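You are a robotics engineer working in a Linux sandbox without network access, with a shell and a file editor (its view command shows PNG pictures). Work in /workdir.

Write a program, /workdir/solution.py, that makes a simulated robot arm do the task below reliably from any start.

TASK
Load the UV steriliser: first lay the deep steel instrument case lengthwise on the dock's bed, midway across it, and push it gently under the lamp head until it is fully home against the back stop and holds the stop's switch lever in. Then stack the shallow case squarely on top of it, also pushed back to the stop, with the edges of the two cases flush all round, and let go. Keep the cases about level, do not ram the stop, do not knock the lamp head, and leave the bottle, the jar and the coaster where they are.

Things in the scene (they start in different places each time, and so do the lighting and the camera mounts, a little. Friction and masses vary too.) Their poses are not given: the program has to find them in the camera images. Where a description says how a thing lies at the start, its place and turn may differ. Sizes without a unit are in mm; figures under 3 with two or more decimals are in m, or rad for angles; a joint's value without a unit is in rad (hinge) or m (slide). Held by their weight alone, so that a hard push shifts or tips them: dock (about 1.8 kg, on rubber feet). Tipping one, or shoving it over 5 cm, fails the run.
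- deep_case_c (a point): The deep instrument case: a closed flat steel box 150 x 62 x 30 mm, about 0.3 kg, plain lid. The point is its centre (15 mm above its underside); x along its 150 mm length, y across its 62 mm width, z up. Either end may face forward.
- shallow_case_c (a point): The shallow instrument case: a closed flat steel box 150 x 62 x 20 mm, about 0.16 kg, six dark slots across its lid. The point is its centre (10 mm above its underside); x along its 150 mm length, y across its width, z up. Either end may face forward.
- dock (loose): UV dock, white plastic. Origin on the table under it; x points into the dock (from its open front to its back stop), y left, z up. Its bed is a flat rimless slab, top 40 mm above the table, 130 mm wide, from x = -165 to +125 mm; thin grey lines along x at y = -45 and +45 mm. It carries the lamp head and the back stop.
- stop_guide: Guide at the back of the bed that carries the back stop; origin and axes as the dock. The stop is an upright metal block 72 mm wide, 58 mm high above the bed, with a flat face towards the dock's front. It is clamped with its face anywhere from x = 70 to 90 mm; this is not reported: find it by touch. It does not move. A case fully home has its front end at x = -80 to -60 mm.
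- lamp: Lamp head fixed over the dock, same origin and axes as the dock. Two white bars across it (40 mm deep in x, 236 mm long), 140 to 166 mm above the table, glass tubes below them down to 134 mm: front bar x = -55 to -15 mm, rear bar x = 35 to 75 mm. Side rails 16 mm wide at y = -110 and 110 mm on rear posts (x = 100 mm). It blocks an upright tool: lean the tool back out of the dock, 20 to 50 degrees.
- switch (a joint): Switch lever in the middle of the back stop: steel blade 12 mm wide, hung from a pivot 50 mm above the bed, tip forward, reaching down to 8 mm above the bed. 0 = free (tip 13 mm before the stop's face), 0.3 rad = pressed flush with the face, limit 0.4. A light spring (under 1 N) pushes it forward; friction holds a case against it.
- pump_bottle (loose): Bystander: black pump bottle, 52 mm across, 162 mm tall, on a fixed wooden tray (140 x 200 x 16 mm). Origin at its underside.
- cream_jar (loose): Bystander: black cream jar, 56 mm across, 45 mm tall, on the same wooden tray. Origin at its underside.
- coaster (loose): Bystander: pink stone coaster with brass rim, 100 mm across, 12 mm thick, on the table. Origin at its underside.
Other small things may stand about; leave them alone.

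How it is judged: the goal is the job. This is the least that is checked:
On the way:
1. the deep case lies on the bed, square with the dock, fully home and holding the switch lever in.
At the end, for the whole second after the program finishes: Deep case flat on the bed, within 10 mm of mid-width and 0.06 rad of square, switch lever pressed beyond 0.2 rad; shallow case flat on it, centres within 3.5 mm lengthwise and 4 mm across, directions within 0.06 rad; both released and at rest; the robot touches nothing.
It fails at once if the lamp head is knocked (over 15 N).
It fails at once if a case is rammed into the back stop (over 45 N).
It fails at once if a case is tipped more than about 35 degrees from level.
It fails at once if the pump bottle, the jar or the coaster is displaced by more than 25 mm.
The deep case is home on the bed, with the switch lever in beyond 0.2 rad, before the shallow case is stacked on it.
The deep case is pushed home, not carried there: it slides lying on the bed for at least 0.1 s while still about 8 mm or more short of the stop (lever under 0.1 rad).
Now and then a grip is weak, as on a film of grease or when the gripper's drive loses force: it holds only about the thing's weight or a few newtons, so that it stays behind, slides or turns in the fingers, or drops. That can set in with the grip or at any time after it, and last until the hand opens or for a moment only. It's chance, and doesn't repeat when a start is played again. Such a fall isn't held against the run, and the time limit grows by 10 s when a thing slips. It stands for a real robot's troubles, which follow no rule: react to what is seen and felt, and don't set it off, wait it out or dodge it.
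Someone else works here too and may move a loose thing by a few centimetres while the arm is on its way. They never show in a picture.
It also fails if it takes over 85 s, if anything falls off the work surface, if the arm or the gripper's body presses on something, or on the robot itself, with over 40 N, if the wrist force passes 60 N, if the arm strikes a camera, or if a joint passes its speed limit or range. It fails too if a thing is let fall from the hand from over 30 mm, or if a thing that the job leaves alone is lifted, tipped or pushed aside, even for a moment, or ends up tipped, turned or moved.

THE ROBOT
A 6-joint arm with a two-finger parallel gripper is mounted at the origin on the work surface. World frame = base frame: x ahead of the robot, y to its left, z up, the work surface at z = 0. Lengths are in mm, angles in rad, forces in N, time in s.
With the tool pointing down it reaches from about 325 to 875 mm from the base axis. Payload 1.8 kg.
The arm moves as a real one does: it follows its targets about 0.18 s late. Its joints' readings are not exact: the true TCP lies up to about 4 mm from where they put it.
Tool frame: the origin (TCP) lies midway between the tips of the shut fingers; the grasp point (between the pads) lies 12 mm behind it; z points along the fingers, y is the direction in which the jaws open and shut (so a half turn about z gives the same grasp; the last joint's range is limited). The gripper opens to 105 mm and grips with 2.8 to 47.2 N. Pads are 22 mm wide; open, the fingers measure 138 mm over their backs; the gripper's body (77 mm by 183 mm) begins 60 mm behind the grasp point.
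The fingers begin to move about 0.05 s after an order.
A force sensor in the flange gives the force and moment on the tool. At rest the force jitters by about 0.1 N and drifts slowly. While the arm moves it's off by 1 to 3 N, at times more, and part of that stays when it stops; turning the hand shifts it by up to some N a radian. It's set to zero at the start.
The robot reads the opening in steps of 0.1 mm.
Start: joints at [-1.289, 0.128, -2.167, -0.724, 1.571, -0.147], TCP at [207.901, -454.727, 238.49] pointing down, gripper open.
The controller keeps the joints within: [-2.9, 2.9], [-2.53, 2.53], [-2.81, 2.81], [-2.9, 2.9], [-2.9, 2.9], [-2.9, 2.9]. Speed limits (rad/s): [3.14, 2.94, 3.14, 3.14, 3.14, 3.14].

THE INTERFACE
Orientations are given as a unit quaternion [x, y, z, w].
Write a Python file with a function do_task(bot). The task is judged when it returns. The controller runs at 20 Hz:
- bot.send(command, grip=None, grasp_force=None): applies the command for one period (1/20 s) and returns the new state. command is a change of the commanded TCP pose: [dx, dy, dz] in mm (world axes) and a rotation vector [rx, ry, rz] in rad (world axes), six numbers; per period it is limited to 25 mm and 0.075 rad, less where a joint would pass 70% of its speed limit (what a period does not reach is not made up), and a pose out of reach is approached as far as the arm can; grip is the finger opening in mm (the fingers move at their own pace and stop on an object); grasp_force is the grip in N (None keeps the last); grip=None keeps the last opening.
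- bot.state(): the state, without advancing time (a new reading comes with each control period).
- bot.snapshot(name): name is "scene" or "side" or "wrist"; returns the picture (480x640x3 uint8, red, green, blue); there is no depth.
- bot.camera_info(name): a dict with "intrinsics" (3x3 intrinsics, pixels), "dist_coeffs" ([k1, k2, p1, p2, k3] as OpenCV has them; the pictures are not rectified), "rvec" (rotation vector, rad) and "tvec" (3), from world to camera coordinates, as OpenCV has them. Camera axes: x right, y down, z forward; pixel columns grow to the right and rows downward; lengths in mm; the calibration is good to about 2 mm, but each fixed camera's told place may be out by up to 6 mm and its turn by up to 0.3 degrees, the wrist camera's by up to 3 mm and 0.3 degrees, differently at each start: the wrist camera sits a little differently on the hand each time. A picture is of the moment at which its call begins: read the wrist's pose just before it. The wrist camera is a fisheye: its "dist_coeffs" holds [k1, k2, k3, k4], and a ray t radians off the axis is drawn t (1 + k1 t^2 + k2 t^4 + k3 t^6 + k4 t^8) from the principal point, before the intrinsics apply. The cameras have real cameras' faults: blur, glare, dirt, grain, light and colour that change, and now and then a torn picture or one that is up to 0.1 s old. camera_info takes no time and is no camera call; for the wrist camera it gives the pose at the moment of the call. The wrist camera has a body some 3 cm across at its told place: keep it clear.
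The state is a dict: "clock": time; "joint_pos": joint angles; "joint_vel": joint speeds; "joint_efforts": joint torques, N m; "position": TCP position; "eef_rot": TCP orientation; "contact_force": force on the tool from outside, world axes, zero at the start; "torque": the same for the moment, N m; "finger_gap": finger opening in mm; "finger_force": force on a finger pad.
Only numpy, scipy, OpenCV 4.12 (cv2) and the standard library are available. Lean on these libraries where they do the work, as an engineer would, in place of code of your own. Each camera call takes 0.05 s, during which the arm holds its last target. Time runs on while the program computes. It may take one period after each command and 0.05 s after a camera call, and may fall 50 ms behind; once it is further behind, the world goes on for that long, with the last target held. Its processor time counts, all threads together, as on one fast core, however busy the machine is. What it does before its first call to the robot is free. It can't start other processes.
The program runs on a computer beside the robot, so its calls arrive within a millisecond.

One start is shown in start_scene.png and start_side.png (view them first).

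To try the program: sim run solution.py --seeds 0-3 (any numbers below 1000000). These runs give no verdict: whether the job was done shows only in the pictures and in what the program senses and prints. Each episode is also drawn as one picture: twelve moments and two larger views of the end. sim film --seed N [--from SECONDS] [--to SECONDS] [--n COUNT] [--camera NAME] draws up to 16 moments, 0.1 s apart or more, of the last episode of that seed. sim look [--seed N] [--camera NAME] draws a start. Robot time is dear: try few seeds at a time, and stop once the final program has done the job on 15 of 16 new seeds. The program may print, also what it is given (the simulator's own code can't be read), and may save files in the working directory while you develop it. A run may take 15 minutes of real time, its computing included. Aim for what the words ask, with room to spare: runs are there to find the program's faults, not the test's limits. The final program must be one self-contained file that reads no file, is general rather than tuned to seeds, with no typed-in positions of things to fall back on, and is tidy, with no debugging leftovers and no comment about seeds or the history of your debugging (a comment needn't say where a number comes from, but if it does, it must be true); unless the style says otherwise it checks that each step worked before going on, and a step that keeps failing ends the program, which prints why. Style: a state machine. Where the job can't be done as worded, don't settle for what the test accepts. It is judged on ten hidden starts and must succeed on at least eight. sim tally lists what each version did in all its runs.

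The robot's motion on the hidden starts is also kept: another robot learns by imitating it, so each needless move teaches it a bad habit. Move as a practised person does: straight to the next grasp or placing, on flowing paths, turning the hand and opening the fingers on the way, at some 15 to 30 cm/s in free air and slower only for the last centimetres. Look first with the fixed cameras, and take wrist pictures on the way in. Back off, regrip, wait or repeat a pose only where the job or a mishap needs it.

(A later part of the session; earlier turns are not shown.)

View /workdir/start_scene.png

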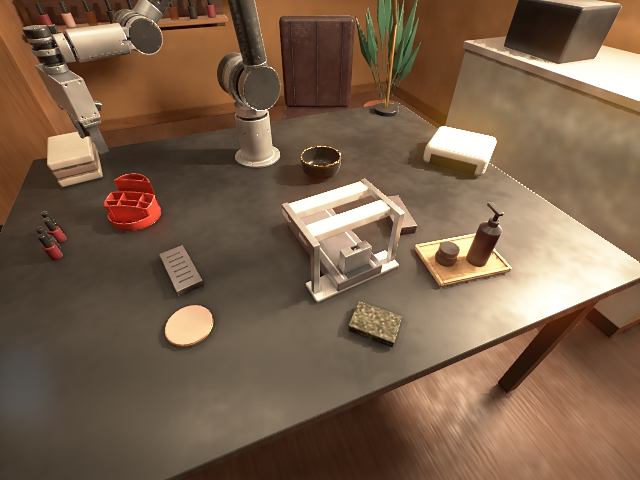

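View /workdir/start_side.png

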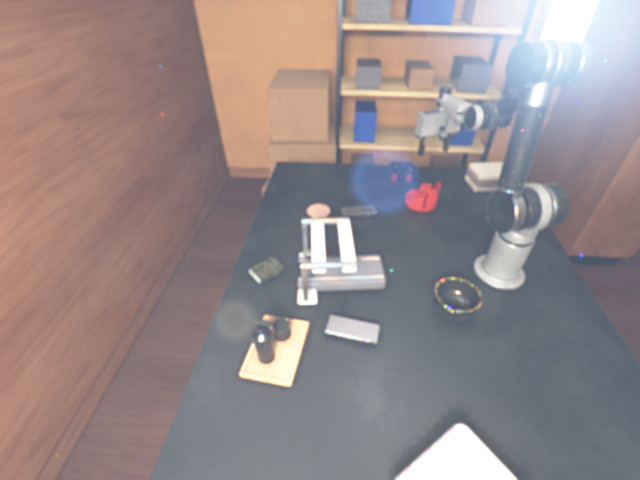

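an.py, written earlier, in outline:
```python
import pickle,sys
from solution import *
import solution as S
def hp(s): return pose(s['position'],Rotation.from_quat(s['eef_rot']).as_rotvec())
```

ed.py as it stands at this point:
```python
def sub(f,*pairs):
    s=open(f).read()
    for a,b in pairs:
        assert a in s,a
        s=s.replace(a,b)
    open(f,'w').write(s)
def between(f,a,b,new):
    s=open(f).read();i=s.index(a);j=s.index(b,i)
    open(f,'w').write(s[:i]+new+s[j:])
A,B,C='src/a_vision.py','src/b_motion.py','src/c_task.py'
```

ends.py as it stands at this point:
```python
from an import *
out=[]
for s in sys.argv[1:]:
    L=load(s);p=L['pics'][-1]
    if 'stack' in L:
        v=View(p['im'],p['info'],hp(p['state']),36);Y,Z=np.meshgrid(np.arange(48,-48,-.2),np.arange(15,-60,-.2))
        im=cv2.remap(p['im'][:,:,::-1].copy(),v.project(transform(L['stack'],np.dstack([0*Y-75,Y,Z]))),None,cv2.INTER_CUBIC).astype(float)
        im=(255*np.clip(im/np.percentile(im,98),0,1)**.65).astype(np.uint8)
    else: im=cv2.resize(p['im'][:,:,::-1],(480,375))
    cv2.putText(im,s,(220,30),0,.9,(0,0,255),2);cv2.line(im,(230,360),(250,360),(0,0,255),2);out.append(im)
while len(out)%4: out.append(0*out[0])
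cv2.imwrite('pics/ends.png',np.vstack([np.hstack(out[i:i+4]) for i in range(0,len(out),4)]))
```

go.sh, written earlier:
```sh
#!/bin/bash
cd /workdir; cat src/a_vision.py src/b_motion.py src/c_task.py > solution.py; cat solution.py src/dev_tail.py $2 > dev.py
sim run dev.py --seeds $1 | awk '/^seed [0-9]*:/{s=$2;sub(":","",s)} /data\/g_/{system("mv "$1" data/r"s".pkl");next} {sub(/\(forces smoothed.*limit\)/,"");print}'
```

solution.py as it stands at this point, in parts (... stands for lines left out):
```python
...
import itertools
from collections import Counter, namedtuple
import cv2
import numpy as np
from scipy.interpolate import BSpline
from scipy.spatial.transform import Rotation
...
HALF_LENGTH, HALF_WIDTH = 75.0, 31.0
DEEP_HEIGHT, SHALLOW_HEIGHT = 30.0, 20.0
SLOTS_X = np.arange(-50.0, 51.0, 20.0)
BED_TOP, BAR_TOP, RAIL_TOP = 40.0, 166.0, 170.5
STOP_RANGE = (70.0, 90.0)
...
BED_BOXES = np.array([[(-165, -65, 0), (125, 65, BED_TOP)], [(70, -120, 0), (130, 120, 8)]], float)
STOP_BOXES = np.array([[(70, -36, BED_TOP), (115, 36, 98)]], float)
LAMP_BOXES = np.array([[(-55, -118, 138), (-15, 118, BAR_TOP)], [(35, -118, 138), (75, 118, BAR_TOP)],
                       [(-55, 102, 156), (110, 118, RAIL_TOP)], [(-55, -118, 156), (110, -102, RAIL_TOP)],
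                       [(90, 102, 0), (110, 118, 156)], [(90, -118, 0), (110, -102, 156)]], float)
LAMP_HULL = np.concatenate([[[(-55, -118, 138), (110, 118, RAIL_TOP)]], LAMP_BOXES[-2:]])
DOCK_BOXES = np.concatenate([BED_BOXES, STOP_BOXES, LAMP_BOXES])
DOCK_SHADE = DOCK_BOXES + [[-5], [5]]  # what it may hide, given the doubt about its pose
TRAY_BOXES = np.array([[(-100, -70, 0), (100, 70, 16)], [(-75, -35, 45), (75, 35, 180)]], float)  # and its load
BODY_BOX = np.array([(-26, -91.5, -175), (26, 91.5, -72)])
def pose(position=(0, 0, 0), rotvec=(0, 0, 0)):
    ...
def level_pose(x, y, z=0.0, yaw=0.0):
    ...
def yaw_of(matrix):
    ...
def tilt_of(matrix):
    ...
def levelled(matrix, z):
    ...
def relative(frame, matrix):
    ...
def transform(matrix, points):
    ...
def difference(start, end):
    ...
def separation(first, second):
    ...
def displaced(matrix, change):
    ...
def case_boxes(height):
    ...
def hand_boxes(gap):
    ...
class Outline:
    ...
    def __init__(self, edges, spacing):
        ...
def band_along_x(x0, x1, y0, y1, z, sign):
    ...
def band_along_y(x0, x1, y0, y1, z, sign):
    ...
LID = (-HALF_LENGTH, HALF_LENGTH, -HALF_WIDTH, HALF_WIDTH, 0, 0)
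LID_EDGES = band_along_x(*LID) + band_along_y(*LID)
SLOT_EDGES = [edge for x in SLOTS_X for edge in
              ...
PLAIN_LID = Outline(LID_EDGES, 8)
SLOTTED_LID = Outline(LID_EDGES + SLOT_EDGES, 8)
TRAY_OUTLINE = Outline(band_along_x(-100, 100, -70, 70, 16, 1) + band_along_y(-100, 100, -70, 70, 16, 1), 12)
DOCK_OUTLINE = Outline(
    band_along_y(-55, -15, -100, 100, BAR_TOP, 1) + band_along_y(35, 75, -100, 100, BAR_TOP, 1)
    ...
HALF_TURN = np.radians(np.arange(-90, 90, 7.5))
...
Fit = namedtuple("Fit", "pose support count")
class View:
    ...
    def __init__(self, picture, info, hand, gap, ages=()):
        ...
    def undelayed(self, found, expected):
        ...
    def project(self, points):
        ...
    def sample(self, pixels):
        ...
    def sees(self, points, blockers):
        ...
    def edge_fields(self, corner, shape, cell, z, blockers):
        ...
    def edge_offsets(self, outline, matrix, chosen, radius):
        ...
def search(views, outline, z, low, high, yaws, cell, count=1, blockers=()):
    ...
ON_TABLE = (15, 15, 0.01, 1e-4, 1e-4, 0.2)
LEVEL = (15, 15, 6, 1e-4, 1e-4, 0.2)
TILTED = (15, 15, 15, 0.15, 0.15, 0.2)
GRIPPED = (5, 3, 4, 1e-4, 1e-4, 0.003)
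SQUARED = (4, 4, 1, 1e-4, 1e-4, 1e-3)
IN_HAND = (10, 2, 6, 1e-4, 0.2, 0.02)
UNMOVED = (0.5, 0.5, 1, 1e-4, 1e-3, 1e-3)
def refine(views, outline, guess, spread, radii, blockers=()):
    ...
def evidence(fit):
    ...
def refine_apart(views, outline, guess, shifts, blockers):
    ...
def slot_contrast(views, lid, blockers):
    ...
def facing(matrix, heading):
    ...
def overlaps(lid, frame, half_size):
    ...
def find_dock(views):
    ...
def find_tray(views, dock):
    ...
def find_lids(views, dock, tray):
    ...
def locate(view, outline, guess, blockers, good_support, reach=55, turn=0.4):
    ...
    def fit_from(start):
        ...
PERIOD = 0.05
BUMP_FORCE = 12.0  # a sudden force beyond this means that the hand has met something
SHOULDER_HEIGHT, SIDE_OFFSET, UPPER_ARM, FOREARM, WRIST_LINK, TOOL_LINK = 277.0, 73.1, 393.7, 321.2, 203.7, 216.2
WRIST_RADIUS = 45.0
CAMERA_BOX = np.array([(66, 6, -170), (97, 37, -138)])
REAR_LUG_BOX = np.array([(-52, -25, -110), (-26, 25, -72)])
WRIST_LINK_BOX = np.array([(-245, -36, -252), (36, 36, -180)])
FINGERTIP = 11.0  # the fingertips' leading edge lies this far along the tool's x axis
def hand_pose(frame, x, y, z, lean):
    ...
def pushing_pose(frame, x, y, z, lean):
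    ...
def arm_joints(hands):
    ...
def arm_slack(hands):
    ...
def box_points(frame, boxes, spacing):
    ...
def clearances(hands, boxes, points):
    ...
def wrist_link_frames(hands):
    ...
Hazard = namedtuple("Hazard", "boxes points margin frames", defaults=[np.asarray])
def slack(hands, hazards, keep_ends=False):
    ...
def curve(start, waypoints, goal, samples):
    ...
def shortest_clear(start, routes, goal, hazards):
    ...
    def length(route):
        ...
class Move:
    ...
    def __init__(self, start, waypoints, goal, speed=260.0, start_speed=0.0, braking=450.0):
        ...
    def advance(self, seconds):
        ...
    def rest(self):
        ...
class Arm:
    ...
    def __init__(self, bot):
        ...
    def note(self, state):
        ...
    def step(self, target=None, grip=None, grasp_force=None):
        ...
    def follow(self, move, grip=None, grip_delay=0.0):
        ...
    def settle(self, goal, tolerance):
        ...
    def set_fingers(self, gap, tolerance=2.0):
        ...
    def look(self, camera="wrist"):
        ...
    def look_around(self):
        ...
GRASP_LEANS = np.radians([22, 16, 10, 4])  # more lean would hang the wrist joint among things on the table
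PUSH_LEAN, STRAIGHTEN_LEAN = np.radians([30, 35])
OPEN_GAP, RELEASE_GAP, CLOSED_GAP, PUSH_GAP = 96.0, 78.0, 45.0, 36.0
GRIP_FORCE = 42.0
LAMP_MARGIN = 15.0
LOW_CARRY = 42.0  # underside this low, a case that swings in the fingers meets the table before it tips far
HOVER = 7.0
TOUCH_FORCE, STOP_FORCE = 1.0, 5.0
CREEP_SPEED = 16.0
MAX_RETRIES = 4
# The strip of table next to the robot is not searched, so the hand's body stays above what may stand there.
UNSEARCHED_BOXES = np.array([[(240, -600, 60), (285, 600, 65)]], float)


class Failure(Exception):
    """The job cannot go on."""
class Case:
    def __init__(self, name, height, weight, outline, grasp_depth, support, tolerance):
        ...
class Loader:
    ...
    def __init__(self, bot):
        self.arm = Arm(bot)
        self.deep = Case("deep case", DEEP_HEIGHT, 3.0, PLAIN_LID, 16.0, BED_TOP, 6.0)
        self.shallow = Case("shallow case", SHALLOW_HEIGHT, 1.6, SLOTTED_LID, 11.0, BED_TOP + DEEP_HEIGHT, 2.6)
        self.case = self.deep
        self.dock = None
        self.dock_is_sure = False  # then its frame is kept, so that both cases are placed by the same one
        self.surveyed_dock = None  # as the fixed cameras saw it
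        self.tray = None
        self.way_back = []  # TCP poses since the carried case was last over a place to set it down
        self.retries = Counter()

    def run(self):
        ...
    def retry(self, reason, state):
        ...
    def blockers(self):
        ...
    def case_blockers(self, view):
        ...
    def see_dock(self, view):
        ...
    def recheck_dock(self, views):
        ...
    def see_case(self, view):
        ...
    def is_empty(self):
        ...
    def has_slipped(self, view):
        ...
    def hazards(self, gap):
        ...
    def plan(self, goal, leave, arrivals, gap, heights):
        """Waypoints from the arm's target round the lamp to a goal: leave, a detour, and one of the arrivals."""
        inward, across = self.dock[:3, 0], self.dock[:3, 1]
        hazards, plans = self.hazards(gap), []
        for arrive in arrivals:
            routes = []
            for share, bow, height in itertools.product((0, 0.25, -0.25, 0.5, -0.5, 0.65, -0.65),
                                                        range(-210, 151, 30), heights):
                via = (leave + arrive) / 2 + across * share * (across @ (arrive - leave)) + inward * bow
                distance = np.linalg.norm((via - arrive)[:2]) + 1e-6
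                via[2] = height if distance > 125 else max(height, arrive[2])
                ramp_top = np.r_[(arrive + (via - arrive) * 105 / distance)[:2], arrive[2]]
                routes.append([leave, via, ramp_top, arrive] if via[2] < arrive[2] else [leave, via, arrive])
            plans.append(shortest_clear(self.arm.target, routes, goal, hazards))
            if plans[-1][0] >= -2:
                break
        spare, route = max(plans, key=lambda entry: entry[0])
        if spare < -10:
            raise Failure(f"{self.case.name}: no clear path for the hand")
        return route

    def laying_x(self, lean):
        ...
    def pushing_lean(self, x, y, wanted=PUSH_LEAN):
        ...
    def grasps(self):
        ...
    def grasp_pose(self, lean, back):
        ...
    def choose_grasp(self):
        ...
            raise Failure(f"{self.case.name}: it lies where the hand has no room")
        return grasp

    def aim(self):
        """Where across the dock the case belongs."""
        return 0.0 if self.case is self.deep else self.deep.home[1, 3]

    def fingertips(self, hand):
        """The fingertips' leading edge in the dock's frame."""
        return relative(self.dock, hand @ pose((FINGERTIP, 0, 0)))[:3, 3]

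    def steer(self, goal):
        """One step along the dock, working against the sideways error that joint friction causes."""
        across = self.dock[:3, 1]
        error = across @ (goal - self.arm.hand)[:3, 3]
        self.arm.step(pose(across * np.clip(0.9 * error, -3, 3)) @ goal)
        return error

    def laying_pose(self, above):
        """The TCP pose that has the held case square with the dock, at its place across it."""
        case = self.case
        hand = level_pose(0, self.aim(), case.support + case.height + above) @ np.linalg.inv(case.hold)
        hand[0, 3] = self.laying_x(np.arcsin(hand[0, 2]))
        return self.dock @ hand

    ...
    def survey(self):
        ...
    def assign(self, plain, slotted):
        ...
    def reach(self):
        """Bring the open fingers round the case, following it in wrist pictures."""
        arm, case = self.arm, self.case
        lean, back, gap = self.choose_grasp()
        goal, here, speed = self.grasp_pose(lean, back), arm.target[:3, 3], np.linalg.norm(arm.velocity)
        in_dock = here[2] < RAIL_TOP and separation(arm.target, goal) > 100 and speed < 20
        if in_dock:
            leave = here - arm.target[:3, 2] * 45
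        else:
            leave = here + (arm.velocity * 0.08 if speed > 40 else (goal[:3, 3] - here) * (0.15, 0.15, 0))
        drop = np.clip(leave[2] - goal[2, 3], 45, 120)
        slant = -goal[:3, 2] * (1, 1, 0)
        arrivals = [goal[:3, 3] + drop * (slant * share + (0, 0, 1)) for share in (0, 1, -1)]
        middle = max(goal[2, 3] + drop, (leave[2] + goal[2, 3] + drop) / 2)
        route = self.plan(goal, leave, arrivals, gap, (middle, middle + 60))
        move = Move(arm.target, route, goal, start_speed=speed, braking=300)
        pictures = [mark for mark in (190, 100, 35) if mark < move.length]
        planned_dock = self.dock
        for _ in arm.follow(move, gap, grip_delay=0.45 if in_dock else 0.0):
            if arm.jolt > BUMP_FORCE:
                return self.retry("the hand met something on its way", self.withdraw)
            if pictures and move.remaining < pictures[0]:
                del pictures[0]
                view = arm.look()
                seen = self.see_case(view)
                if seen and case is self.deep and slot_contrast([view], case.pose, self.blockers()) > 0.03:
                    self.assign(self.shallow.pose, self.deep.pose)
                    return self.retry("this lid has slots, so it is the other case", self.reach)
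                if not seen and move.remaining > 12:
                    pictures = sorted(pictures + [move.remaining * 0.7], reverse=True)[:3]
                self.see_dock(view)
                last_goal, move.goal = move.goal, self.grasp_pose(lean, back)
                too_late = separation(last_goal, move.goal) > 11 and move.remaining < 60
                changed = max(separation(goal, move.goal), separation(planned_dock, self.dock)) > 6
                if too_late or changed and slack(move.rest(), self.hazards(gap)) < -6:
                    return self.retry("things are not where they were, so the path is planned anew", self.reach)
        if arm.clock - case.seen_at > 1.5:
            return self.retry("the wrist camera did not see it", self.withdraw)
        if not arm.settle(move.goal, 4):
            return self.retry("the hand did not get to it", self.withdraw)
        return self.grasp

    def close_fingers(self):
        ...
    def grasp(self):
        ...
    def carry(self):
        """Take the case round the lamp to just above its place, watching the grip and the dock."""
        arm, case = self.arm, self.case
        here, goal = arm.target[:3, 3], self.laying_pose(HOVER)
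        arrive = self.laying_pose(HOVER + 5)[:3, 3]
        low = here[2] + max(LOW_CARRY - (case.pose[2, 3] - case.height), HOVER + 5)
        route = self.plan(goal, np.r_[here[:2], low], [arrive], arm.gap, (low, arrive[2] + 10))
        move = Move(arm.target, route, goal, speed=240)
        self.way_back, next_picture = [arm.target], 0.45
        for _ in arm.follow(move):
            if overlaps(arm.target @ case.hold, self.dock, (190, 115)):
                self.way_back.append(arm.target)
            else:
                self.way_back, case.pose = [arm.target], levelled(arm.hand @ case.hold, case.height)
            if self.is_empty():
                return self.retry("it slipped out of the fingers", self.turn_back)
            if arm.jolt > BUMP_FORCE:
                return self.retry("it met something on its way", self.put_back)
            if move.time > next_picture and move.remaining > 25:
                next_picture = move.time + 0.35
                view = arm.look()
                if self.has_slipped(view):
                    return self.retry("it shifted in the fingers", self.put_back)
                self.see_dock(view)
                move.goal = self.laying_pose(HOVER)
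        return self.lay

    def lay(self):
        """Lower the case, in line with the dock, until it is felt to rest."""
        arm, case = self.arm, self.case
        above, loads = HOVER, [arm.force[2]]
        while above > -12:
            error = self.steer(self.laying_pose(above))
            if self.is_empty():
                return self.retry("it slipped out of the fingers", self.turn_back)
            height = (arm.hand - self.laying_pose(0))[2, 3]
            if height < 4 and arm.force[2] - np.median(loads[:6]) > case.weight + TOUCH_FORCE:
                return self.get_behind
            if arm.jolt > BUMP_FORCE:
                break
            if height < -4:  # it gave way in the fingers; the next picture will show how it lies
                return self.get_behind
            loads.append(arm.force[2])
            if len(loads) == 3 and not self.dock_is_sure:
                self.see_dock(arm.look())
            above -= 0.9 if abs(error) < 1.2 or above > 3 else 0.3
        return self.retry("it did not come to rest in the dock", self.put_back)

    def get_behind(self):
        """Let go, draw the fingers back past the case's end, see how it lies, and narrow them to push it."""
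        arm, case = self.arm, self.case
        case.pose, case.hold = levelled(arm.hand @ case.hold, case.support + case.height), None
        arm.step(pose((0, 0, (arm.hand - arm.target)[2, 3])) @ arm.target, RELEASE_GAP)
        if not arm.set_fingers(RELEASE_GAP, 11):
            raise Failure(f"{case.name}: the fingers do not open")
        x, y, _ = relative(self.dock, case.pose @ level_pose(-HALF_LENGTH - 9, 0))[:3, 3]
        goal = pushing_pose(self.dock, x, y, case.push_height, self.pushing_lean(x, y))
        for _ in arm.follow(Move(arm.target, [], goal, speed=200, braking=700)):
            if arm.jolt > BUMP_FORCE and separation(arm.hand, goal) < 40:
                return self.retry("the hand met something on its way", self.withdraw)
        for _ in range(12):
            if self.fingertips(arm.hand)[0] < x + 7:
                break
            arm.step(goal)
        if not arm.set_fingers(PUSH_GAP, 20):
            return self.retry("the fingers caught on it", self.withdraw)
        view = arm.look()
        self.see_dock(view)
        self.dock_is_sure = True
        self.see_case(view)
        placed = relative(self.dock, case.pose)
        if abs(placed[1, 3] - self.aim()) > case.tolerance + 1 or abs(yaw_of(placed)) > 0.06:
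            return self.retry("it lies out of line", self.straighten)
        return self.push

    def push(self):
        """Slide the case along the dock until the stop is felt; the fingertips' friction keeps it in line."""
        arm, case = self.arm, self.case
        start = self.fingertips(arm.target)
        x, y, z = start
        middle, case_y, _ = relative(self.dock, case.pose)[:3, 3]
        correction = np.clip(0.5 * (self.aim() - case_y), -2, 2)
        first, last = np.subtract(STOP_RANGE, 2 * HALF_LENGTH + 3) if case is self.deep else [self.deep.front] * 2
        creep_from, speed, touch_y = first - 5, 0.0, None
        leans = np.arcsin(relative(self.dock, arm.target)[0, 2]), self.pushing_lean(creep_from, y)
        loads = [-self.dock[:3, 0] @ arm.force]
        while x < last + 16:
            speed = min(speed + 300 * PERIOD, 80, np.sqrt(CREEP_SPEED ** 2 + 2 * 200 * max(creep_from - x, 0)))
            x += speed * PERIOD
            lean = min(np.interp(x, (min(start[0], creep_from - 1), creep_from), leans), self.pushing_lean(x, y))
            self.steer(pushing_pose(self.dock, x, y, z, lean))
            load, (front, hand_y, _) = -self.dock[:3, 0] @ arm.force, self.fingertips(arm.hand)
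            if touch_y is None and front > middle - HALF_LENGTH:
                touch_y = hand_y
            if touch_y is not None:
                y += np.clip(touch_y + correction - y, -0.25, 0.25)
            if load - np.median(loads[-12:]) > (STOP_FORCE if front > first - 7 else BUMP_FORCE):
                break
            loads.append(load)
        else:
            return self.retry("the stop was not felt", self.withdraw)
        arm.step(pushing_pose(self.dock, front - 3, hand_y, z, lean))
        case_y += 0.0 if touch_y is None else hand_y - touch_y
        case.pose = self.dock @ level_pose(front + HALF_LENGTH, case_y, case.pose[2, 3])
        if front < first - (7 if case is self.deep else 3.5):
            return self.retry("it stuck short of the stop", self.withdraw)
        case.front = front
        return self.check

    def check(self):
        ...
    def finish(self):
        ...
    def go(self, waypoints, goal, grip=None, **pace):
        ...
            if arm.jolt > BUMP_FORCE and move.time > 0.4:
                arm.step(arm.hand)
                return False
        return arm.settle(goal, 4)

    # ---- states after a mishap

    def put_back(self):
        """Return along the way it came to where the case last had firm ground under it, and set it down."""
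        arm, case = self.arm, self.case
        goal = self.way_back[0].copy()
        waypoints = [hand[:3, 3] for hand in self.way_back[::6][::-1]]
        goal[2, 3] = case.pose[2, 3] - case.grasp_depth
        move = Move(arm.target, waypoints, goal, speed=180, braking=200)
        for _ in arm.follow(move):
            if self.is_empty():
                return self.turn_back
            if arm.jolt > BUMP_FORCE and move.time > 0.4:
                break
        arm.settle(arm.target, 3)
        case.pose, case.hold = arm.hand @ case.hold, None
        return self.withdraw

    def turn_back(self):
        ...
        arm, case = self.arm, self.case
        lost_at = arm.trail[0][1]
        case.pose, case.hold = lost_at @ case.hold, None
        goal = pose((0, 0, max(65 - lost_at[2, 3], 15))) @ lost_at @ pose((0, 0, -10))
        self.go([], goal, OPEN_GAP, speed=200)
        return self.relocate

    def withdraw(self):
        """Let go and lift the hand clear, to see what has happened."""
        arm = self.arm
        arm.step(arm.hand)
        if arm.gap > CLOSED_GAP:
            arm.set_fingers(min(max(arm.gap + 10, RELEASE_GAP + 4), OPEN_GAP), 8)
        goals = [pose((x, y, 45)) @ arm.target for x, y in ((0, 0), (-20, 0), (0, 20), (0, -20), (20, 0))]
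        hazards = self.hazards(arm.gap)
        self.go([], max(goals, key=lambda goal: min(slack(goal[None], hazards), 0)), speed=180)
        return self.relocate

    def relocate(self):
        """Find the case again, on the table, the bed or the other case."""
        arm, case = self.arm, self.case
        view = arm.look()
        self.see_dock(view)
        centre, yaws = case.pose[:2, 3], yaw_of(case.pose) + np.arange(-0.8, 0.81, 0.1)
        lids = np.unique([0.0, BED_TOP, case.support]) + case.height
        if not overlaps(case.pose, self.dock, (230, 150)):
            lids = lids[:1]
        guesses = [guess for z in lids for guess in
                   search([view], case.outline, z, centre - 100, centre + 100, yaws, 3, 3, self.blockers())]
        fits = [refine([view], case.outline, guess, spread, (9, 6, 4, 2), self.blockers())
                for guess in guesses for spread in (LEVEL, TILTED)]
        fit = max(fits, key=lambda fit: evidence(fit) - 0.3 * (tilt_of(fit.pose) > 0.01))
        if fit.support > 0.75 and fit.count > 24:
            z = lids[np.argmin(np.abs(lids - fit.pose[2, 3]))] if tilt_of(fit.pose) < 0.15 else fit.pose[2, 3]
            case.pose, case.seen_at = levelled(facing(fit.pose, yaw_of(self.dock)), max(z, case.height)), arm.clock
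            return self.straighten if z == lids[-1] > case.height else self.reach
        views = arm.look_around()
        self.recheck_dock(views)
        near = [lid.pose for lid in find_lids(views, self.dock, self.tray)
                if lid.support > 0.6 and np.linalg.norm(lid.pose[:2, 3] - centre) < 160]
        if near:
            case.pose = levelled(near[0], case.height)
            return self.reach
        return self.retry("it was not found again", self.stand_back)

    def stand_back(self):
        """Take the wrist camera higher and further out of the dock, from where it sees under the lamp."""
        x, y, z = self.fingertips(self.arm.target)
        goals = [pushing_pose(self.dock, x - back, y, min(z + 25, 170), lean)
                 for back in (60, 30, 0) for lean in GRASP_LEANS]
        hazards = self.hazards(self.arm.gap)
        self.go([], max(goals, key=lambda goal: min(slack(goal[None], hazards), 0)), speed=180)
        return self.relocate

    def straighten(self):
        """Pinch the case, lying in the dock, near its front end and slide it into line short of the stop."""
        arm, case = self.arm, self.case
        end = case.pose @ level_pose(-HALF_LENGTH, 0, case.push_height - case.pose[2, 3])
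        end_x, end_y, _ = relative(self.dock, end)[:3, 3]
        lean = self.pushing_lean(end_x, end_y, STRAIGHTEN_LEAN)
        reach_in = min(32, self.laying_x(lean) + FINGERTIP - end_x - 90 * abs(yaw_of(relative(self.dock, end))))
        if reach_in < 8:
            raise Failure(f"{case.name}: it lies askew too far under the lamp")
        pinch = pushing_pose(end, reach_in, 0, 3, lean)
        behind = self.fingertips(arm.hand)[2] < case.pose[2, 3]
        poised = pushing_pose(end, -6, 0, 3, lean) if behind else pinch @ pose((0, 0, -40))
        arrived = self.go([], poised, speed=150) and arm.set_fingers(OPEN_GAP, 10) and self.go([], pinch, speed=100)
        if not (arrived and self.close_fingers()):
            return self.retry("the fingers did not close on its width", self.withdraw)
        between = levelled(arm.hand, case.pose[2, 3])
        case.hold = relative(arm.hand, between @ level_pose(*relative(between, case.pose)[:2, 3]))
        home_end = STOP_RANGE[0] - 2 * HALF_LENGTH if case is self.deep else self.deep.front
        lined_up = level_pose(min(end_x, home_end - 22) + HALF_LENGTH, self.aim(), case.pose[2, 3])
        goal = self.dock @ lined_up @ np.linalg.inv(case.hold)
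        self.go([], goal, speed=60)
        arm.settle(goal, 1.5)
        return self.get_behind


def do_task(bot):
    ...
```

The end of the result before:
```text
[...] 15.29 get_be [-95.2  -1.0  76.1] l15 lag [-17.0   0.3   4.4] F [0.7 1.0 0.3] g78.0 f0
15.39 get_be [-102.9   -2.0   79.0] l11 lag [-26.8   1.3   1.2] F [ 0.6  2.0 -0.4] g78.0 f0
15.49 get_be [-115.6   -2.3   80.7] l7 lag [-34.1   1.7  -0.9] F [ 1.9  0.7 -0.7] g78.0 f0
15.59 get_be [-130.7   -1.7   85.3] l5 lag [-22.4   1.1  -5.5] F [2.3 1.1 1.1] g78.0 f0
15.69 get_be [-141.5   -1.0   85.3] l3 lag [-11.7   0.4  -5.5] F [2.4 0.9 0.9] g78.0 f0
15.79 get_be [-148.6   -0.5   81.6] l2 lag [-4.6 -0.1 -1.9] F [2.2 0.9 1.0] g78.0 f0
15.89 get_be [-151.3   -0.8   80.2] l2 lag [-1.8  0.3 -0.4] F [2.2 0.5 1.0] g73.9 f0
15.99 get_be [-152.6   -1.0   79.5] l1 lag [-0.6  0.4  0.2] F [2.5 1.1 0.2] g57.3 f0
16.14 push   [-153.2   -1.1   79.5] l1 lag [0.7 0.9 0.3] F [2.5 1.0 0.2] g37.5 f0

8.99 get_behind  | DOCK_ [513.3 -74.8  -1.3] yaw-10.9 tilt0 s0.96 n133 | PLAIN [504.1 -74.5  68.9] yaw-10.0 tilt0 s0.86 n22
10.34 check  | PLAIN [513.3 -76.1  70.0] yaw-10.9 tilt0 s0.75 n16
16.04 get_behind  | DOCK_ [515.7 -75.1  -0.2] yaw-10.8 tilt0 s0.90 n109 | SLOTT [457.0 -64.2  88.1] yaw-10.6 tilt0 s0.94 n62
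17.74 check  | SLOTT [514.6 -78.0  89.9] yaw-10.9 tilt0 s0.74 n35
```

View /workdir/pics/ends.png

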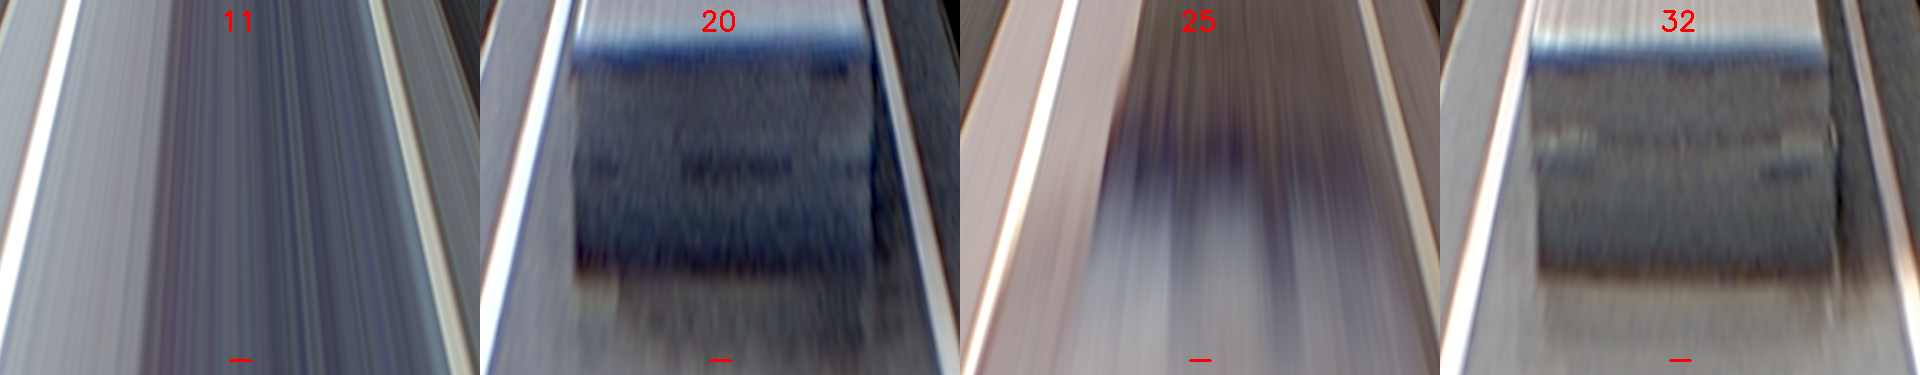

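```bash
cd /workdir; cat > pf.py <<'E'
from an import *
import itertools
for s in sys.argv[1:]:
    L=load(s);D=L['ev'][-1][2];S_=L['steps']
    for st,g in itertools.groupby(enumerate(S_),lambda e:e[1][0]):
        if st!='push': continue
        ks=[k for k,_ in g];R=[S_[k][3] for k in range(ks[0],ks[-1]+4)]
        f=np.array([-D[:3,0]@r['contact_force'] for r in R]);p=np.array([r['finger_force'] for r in R])
        n=max(f[i]-np.median(f[max(0,i-12):i]) for i in range(max(3,len(f)-35),len(f)-8))
        print(s,'noise %.1f pad %.2f'%(n,p[:-8].max()),f[-8:]-np.median(f[-19:-7]),p[-8:])
E
python3 pf.py 0 1 2 3 4 5 6 11 20 25 32
```

```text
0 noise 0.9 pad 0.54 [-0.0 -0.0  0.1  7.4  7.7  6.4  6.3  2.3] [0.5 0.6 0.6 4.4 4.4 3.8 3.8 1.9]
0 noise 2.1 pad 0.33 [-0.4 -0.8 -0.7  8.9  8.6  7.0  7.2  1.3] [0.1 0.1 0.1 4.4 4.5 3.8 3.8 1.3]
1 noise 1.4 pad 0.52 [-0.0  0.3  0.2  6.9  6.9  5.2  5.3  0.9] [0.5 0.5 0.5 3.8 3.7 3.0 3.0 1.1]
1 noise 1.4 pad 0.39 [ 0.4 -0.1 -0.4  7.4  7.1  6.1  6.0  0.9] [0.1 0.1 0.1 3.8 3.9 3.2 3.2 0.9]
2 noise 0.9 pad 0.74 [-0.0  0.3  4.2 10.9  9.5  7.3  7.4  1.6] [0.4 0.4 2.5 5.8 5.4 4.2 4.2 1.5]
2 noise 2.1 pad 0.90 [-0.9 -0.4 -0.4  5.6 11.1  9.5  9.5  3.4] [0.1 0.1 0.1 3.2 6.1 5.1 5.1 2.1]
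3 noise 1.8 pad 0.47 [-0.2  0.1  3.8  6.9  6.8  4.7  4.6  0.7] [0.5 0.5 2.3 3.8 3.8 2.7 2.7 0.9]
3 noise 1.5 pad 0.13 [-0.6 -0.0  0.5  9.7  7.4  5.6  5.6  0.9] [0.1 0.1 0.5 4.7 3.9 2.8 2.8 0.8]
4 noise 0.7 pad 0.37 [-0.1  0.0  2.1 10.1  9.0  6.8  6.9  1.4] [0.4 0.4 1.7 5.4 4.9 3.8 3.8 1.2]
4 noise 1.9 pad 0.20 [0.4 0.5 0.0 8.9 9.5 8.3 8.6 2.0] [0.1 0.1 0.1 4.7 5.0 4.3 4.3 1.4]
5 noise 3.3 pad 2.61 [ 0.1  0.2  0.2  8.1  6.1  4.6  4.2 -0.6] [0.3 0.3 0.3 4.2 3.3 2.4 2.4 0.0]
5 noise 1.8 pad 0.32 [-0.3  0.1  1.5  7.7  6.8  4.9  4.8 -0.2] [0.1 0.1 1.2 4.0 3.7 2.6 2.6 0.3]
6 noise 1.0 pad 0.46 [0.6 0.4 0.1 8.2 7.3 6.0 5.9 1.6] [0.5 0.5 0.5 4.8 4.2 3.3 3.3 1.3]
6 noise 1.3 pad 0.17 [ 0.1  0.4  0.5 10.3  8.6  6.1  6.0  1.2] [0.1 0.1 0.1 5.2 4.3 3.3 3.3 1.2]
11 noise 1.5 pad 0.33 [-0.2 -0.3  1.3  7.7  7.3  4.3  6.8  3.2] [0.3 0.4 1.4 4.4 4.0 2.5 3.8 2.5]
11 noise 2.3 pad 0.18 [-0.4 -0.1  2.0  7.6  6.9  5.7  7.3  3.3] [0.1 0.2 1.6 4.2 3.7 3.0 3.6 1.7]
20 noise 0.7 pad 0.47 [-0.1  0.2  0.0  5.9  7.0  5.8  5.7  5.3] [0.3 0.4 0.4 3.0 3.8 3.2 3.2 3.0]
20 noise 2.1 pad 0.13 [0.0 0.2 0.8 5.4 8.2 7.0 6.9 6.0] [0.1 0.1 0.1 2.5 4.1 3.3 3.4 2.7]
25 noise 1.7 pad 1.04 [-0.3  0.4  1.0  5.9  8.2  6.1  7.8  5.5] [0.4 0.4 1.0 3.6 4.6 3.6 4.2 3.1]
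25 noise 1.9 pad 0.29 [ 1.2  0.4  3.8 11.4 10.0  6.3 10.1  4.1] [0.1 0.1 1.9 5.7 5.0 3.4 4.9 2.5]
32 noise 1.0 pad 0.51 [ 0.7  0.8  0.2 10.3  8.5  6.5  6.4  3.7] [0.5 0.5 0.5 5.5 4.8 3.6 3.6 2.4]
32 noise 1.5 pad 0.17 [-0.0  0.4  0.3 10.9 10.3  8.1  8.1  6.0] [0.1 0.1 0.2 5.4 4.8 3.9 4.0 3.2]
```

```bash
cd /workdir; python3 - <<'E'
from ed import *
sub(C,("TOUCH_FORCE, STOP_FORCE = 1.0, 5.0","TOUCH_FORCE = 1.0\nSTOP_FORCE, STOP_PAD_FORCE = 3.5, 1.5  # kept low, as a push of about 7 N starts to slide the dock"),
("CREEP_SPEED = 16.0","CREEP_SPEED = 16.0\nRUN_UP = 22.0  # a case is laid at least this far short of the stop"),
('''            if load - np.median(loads[-12:]) > (STOP_FORCE if front > first - 7 else BUMP_FORCE):
                break
''','''            rise = load - np.median(loads[-12:])
            resisted = resisted + 1 if rise > STOP_FORCE and arm.pinch > STOP_PAD_FORCE else 0
            if resisted > (0 if front > first - 7 else 2) or rise > BUMP_FORCE:
                break
'''),("creep_from, speed, touch_y = first - 5, 0.0, None","creep_from, speed, touch_y, resisted = first - 5, 0.0, None, 0"),
("front - 3, hand_y","front - 5, hand_y"),("np.clip(0.9 * error, -3, 3)","np.clip(1.2 * error, -3.5, 3.5)"),
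("        hand[0, 3] = self.laying_x(np.arcsin(hand[0, 2]))\n","        furthest_middle = self.home_range()[0] + HALF_LENGTH - RUN_UP\n        hand[0, 3] = min(self.laying_x(np.arcsin(hand[0, 2])), hand[0, 3] + furthest_middle)\n"),
("np.subtract(STOP_RANGE, 2 * HALF_LENGTH + 3) if case is self.deep else [self.deep.front] * 2","self.home_range()"),("while x < last + 16","while x < last + 10"),
("    def fingertips(self",'''    def home_range(self):
        """Between which x of the dock the case's front end may come to lie."""
        if self.case is self.shallow:
            return self.deep.front, self.deep.front
        return np.add(STOP_RANGE, (-3, 3)) - 2 * HALF_LENGTH

    def fingertips(self'''),
# steeper final approach
("routes.append([leave, via, ramp_top, arrive] if via[2] < arrive[2] else [leave, via, arrive])","routes.append([leave, via, *([ramp_top] if via[2] < arrive[2] else []), arrive, *descent])"),
("            routes = []\n","            routes, descent = [], [(arrive + goal[:3, 3]) / 2] if self.case.hold is None else []\n"),
("np.clip(leave[2] - goal[2, 3], 45, 120)","np.clip(leave[2] - goal[2, 3], 45, 100)"),
("(190, 100, 35)","(190, 95, 30)"),
('''                return self.retry("it met something on its way", self.put_back)
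''','''                return self.retry("it met something on its way", self.put_back)
            if arm.pinch < GRIP_FORCE / 2 and not overlaps(arm.target @ case.hold, self.dock, (170, 70)):
                return self.retry("the grip went weak", self.put_back)
'''),
('''            return self.retry("the fingers caught on it", self.withdraw)
        view = arm.look()
''','''            return self.retry("the fingers caught on it", self.withdraw)
        return self.sight

    def sight(self):
        """From behind the case, see whether it lies in line."""
        case, view = self.case, self.arm.look()
'''),("past the case's end, see how it lies, and narrow","past the case's end, and narrow"),
('''        self.see_case(view)
        placed =''','''        if not (self.see_case(view) or self.see_case(self.arm.look())) and not self.laid_well:
            return self.retry("it is not where it was laid", self.withdraw)
        placed ='''),
('''            if height < 4 and arm.force[2] - np.median(loads[:6]) > case.weight + TOUCH_FORCE:
                return self.get_behind
            if arm.jolt > BUMP_FORCE:
                break
            if height < -4:  # it gave way in the fingers; the next picture will show how it lies
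                return self.get_behind
''','''            self.laid_well = height < 4 and arm.force[2] - np.median(loads[:6]) > case.weight + TOUCH_FORCE
            if self.laid_well or height < -4:  # lower than that, it has given way in the fingers
                return self.get_behind
            if arm.jolt > BUMP_FORCE:
                break
'''),
("        self.retries = Counter()\n","        self.laid_well = False  # the case was felt to come to rest at the right height\n        self.deep_in_doubt = False  # the shallow case may have knocked it\n        self.retries = Counter()\n"),
('''        home_end = STOP_RANGE[0] - 2 * HALF_LENGTH if case is self.deep else self.deep.front
        lined_up = level_pose(min(end_x, home_end - 22) + HALF_LENGTH, self.aim(), case.pose[2, 3])
''','''        furthest_end = self.home_range()[0] - RUN_UP if case.front is None else case.front - 5
        lined_up = level_pose(min(end_x, furthest_end) + HALF_LENGTH, self.aim(), case.pose[2, 3])
'''),("reach_in, 0, 3, lean","reach_in, 0, 6, lean"),("end, -6, 0, 3, lean","end, -6, 0, 6, lean"),
('''        self.go([], goal, speed=60)
        arm.settle(goal, 1.5)
''','''        self.go([], goal, speed=60)
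        for _ in range(15):
            if abs(self.steer(goal)) < 0.4:
                break
'''))
between(C,"    def put_back(self)","    def withdraw(",'''    def note_mishap(self):
        """Doubt the deep case's place if the held shallow case has come near enough to knock it."""
        if self.case is self.shallow:
            self.deep_in_doubt |= overlaps(self.arm.target @ self.case.hold, self.dock, (100, HALF_WIDTH + 5))

    def put_back(self):
        """Return along the way it came to where the case last had firm ground under it, and set it down."""
        arm, case = self.arm, self.case
        self.note_mishap()
        goal = self.way_back[0].copy()
        waypoints = [hand[:3, 3] for hand in self.way_back[::6][::-1]]
        goal[2, 3] = case.pose[2, 3] - case.grasp_depth
        move = Move(arm.target, waypoints, goal, speed=180, braking=200)
        for _ in arm.follow(move):
            if self.is_empty():
                return self.turn_back
            if arm.jolt > BUMP_FORCE and move.time > 0.4:
                break
        arm.settle(arm.target, 3)
        return self.regrip

    def regrip(self):
        """Open the fingers, and close them again at once if the case still lies well between them."""
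        arm, case = self.arm, self.case
        case.pose, case.hold = levelled(arm.hand @ case.hold, case.pose[2, 3]), None
        arm.set_fingers(RELEASE_GAP + 4, 4)
        if not self.deep_in_doubt and self.see_case(arm.look()):
            goal = self.grasp_pose(*self.choose_grasp()[:2])
            if separation(arm.hand, goal) < 4 or separation(arm.hand, goal) < 14 and self.go([], goal):
                return self.grasp
        return self.withdraw

    def turn_back(self):
        """Go back over the place where the case left the fingers."""
        arm, case = self.arm, self.case
        self.note_mishap()
        lost_at = arm.hand
        case.pose, case.hold = lost_at @ case.hold, None
        goal = pose((0, 0, max(55 - lost_at[2, 3], 15))) @ lost_at @ pose((0, 0, -10))
        self.go([], goal, OPEN_GAP, speed=200)
        return self.stand_back if overlaps(case.pose, self.dock, (100, 100)) else self.relocate

''')
sub(C,("            return self.straighten if z == lids[-1] > case.height else self.reach","            return self.straighten if z == lids[-1] > case.height else self.resume"),
("            case.pose = levelled(near[0], case.height)\n            return self.reach","            case.pose = levelled(near[0], case.height)\n            return self.resume"),
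("    def stand_back(self):",'''    def resume(self):
        """Reach for the case again, but first get behind the deep case if its place is in doubt."""
        if not self.deep_in_doubt:
            return self.reach
        deep = self.deep
        self.case, self.deep_in_doubt, self.laid_well = deep, False, False
        deep.pose, deep.home = self.dock @ deep.home, None
        x = deep.front - 45
        goal = pushing_pose(self.dock, x, 0, deep.push_height, self.pushing_lean(x - 15, 0))
        arrive = goal[:3, 3] + (0, 0, 45)
        leave = np.r_[self.arm.target[:2, 3], arrive[2]]
        if not self.go(self.plan(goal, leave, [arrive], OPEN_GAP, [arrive[2]]), goal, PUSH_GAP):
            raise Failure("the shallow case lies in the way of the deep case")
        return self.sight

    def stand_back(self):'''))
E
cat > src/fault.py <<'E'

# dev only: injected grip faults, chosen per layout
_F={}
def FAULT(b,g,f):
    L=b.L
    if L.dock is None: return g,f
    if 'mode' not in _F:
        import json
        tab=json.load(open('/workdir/faults.json'));_F['mode']=min(tab,key=lambda r:np.hypot(r[0]-L.dock[0,3],r[1]-L.dock[1,3]))[2:]
    who,kind,y=_F['mode']
    if 't' not in _F and b.st=='carry' and L.case.name.startswith(who) and abs(relative(L.dock,L.arm.hand)[1,3])<y:
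        _F['t']=L.arm.clock;print('INJECT',_F['mode'],round(L.arm.clock,2))
    if 't' in _F and 'done' not in _F:
        if kind=='weak': _F['done']=1;return g,2.8
        if L.arm.clock-_F['t']<.16: return 68,f
        _F['done']=1;return (g or 45),f
    return g,f
E
echo '[[606,-56,"deep","drop",55],[591,145,"shallow","drop",22],[585,46,"shallow","weak",140],[631,-73,"shallow","weak",200]]' > faults.json; ./go.sh 0,1,6,4 src/fault.py; python3 ends.py 0 1 6 4
```

View /workdir/pics/ends.png

```text
seed 0: ran (23.92 s, 2.42 s of it while the program computed)
  peaks : {'wrist_N': 18.86, 'joint_speed': 0.53}
  printed:
    INJECT ['deep', 'drop', 55] 6.86
    7.3 s, deep case: it did not come to rest in the dock
    16.5 s, deep case: the stop was not felt
    17.7 s, deep case: it was not found again
    19.1 s, deep case: it was not found again
    20.6 s, deep case: it was not found again
    21.8 s, deep case: it was not found again
    22.4 s, deep case: it was not found again
    Stopped: deep case: it was not found again, again and again
    survey@0.0 reach@0.1 grasp@5.0 carry@5.4 lay@7.2 put_back@7.3 regrip@8.7 grasp@9.4 carry@9.7 lay@11.1 get_behind@12.0(y0.2) sight@13.2 push@13.3(y1.0) withdraw@16.5 relocate@17.2 stand_back@17.7 relocate@18.6 stand_back@19.1 relocate@20.2 stand_back@20.6 relocate@21.3 stand_back@21.8 relocate@22.0
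    
seed 1: ran (32.47 s, 0.87 s of it while the program computed)
  peaks : {'wrist_N': 14.73, 'joint_speed': 0.54}
  printed:
    11.3 s, shallow case: things are not where they were, so the path is planned anew
    INJECT ['shallow', 'drop', 22] 14.36
    14.8 s, shallow case: it did not come to rest in the dock
    23.1 s, shallow case: the grip went weak
    Both cases are home, 0.7 mm apart lengthwise and 1.2 mm across.
    survey@0.0 reach@0.1 grasp@3.5 carry@3.9 lay@5.8 get_behind@6.6(y-0.6) sight@7.9 push@8.0(y0.3) check@10.1(y0.3) reach@10.1 reach@11.3 grasp@12.6 carry@13.0 lay@14.5 put_back@14.8 turn_back@15.5 stand_back@16.2 relocate@17.0 resume@17.1 sight@18.7 push@18.8(y0.3) check@20.4(y0.3) reach@20.5 grasp@22.5 carry@22.9 put_back@23.1 regrip@23.7 grasp@24.2 carry@24.5 lay@25.9 get_behind@26.8(y0.3) sight@28.0 push@28.0(y0.5) check@29.4(y1.5) finish@29.4
    deep case touch -74.7 seen [-74.7   0.3]; shallow case touch -74.0 seen [-74.7   1.5]; 
seed 6: ran (21.99 s, 0.74 s of it while the program computed)
  peaks : {'wrist_N': 8.06, 'joint_speed': 0.39}
  printed:
    INJECT ['shallow', 'weak', 140] 15.29
    15.6 s, shallow case: it shifted in the fingers
    20.6 s, deep case: it lies out of line
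    Stopped: deep case: it lies askew too far under the lamp
    survey@0.0 reach@0.1 grasp@3.5 carry@3.9 lay@5.6 get_behind@6.6(y-1.2) sight@7.9 push@7.9(y-0.3) check@11.0(y0.2) reach@11.0 grasp@13.6 carry@14.0 put_back@15.6 regrip@17.5 withdraw@17.7 relocate@18.5 resume@18.6 sight@20.5 straighten@20.6
    
seed 4: ran (25.99 s, 0.44 s of it while the program computed)
  peaks : {'wrist_N': 9.28, 'joint_speed': 0.51}
  printed:
    INJECT ['shallow', 'weak', 200] 15.99
    16.0 s, shallow case: the grip went weak
    Both cases are home, 0.4 mm apart lengthwise and 1.3 mm across.
    survey@0.0 reach@0.1 grasp@5.1 carry@5.5 lay@7.7 get_behind@8.7(y0.2) sight@10.0 push@10.1(y0.6) check@12.5(y0.3) reach@12.5 grasp@14.8 carry@15.2 put_back@16.0 regrip@17.1 grasp@17.4 carry@17.7 lay@19.0 get_behind@19.9(y-0.3) sight@21.1 push@21.2(y0.1) check@22.7(y-1.0) finish@22.8
    deep case touch -69.3 seen [-67.5   0.3]; shallow case touch -68.9 seen [-67.1  -1. ]; 
seed 0 drawn, picture: /workdir/pics/film_57_0.png
seed 1 drawn, picture: /workdir/pics/film_57_1.png
seed 4 drawn, picture: /workdir/pics/film_57_4.png
seed 6 drawn, picture: /workdir/pics/film_57_6.png
4 run
```

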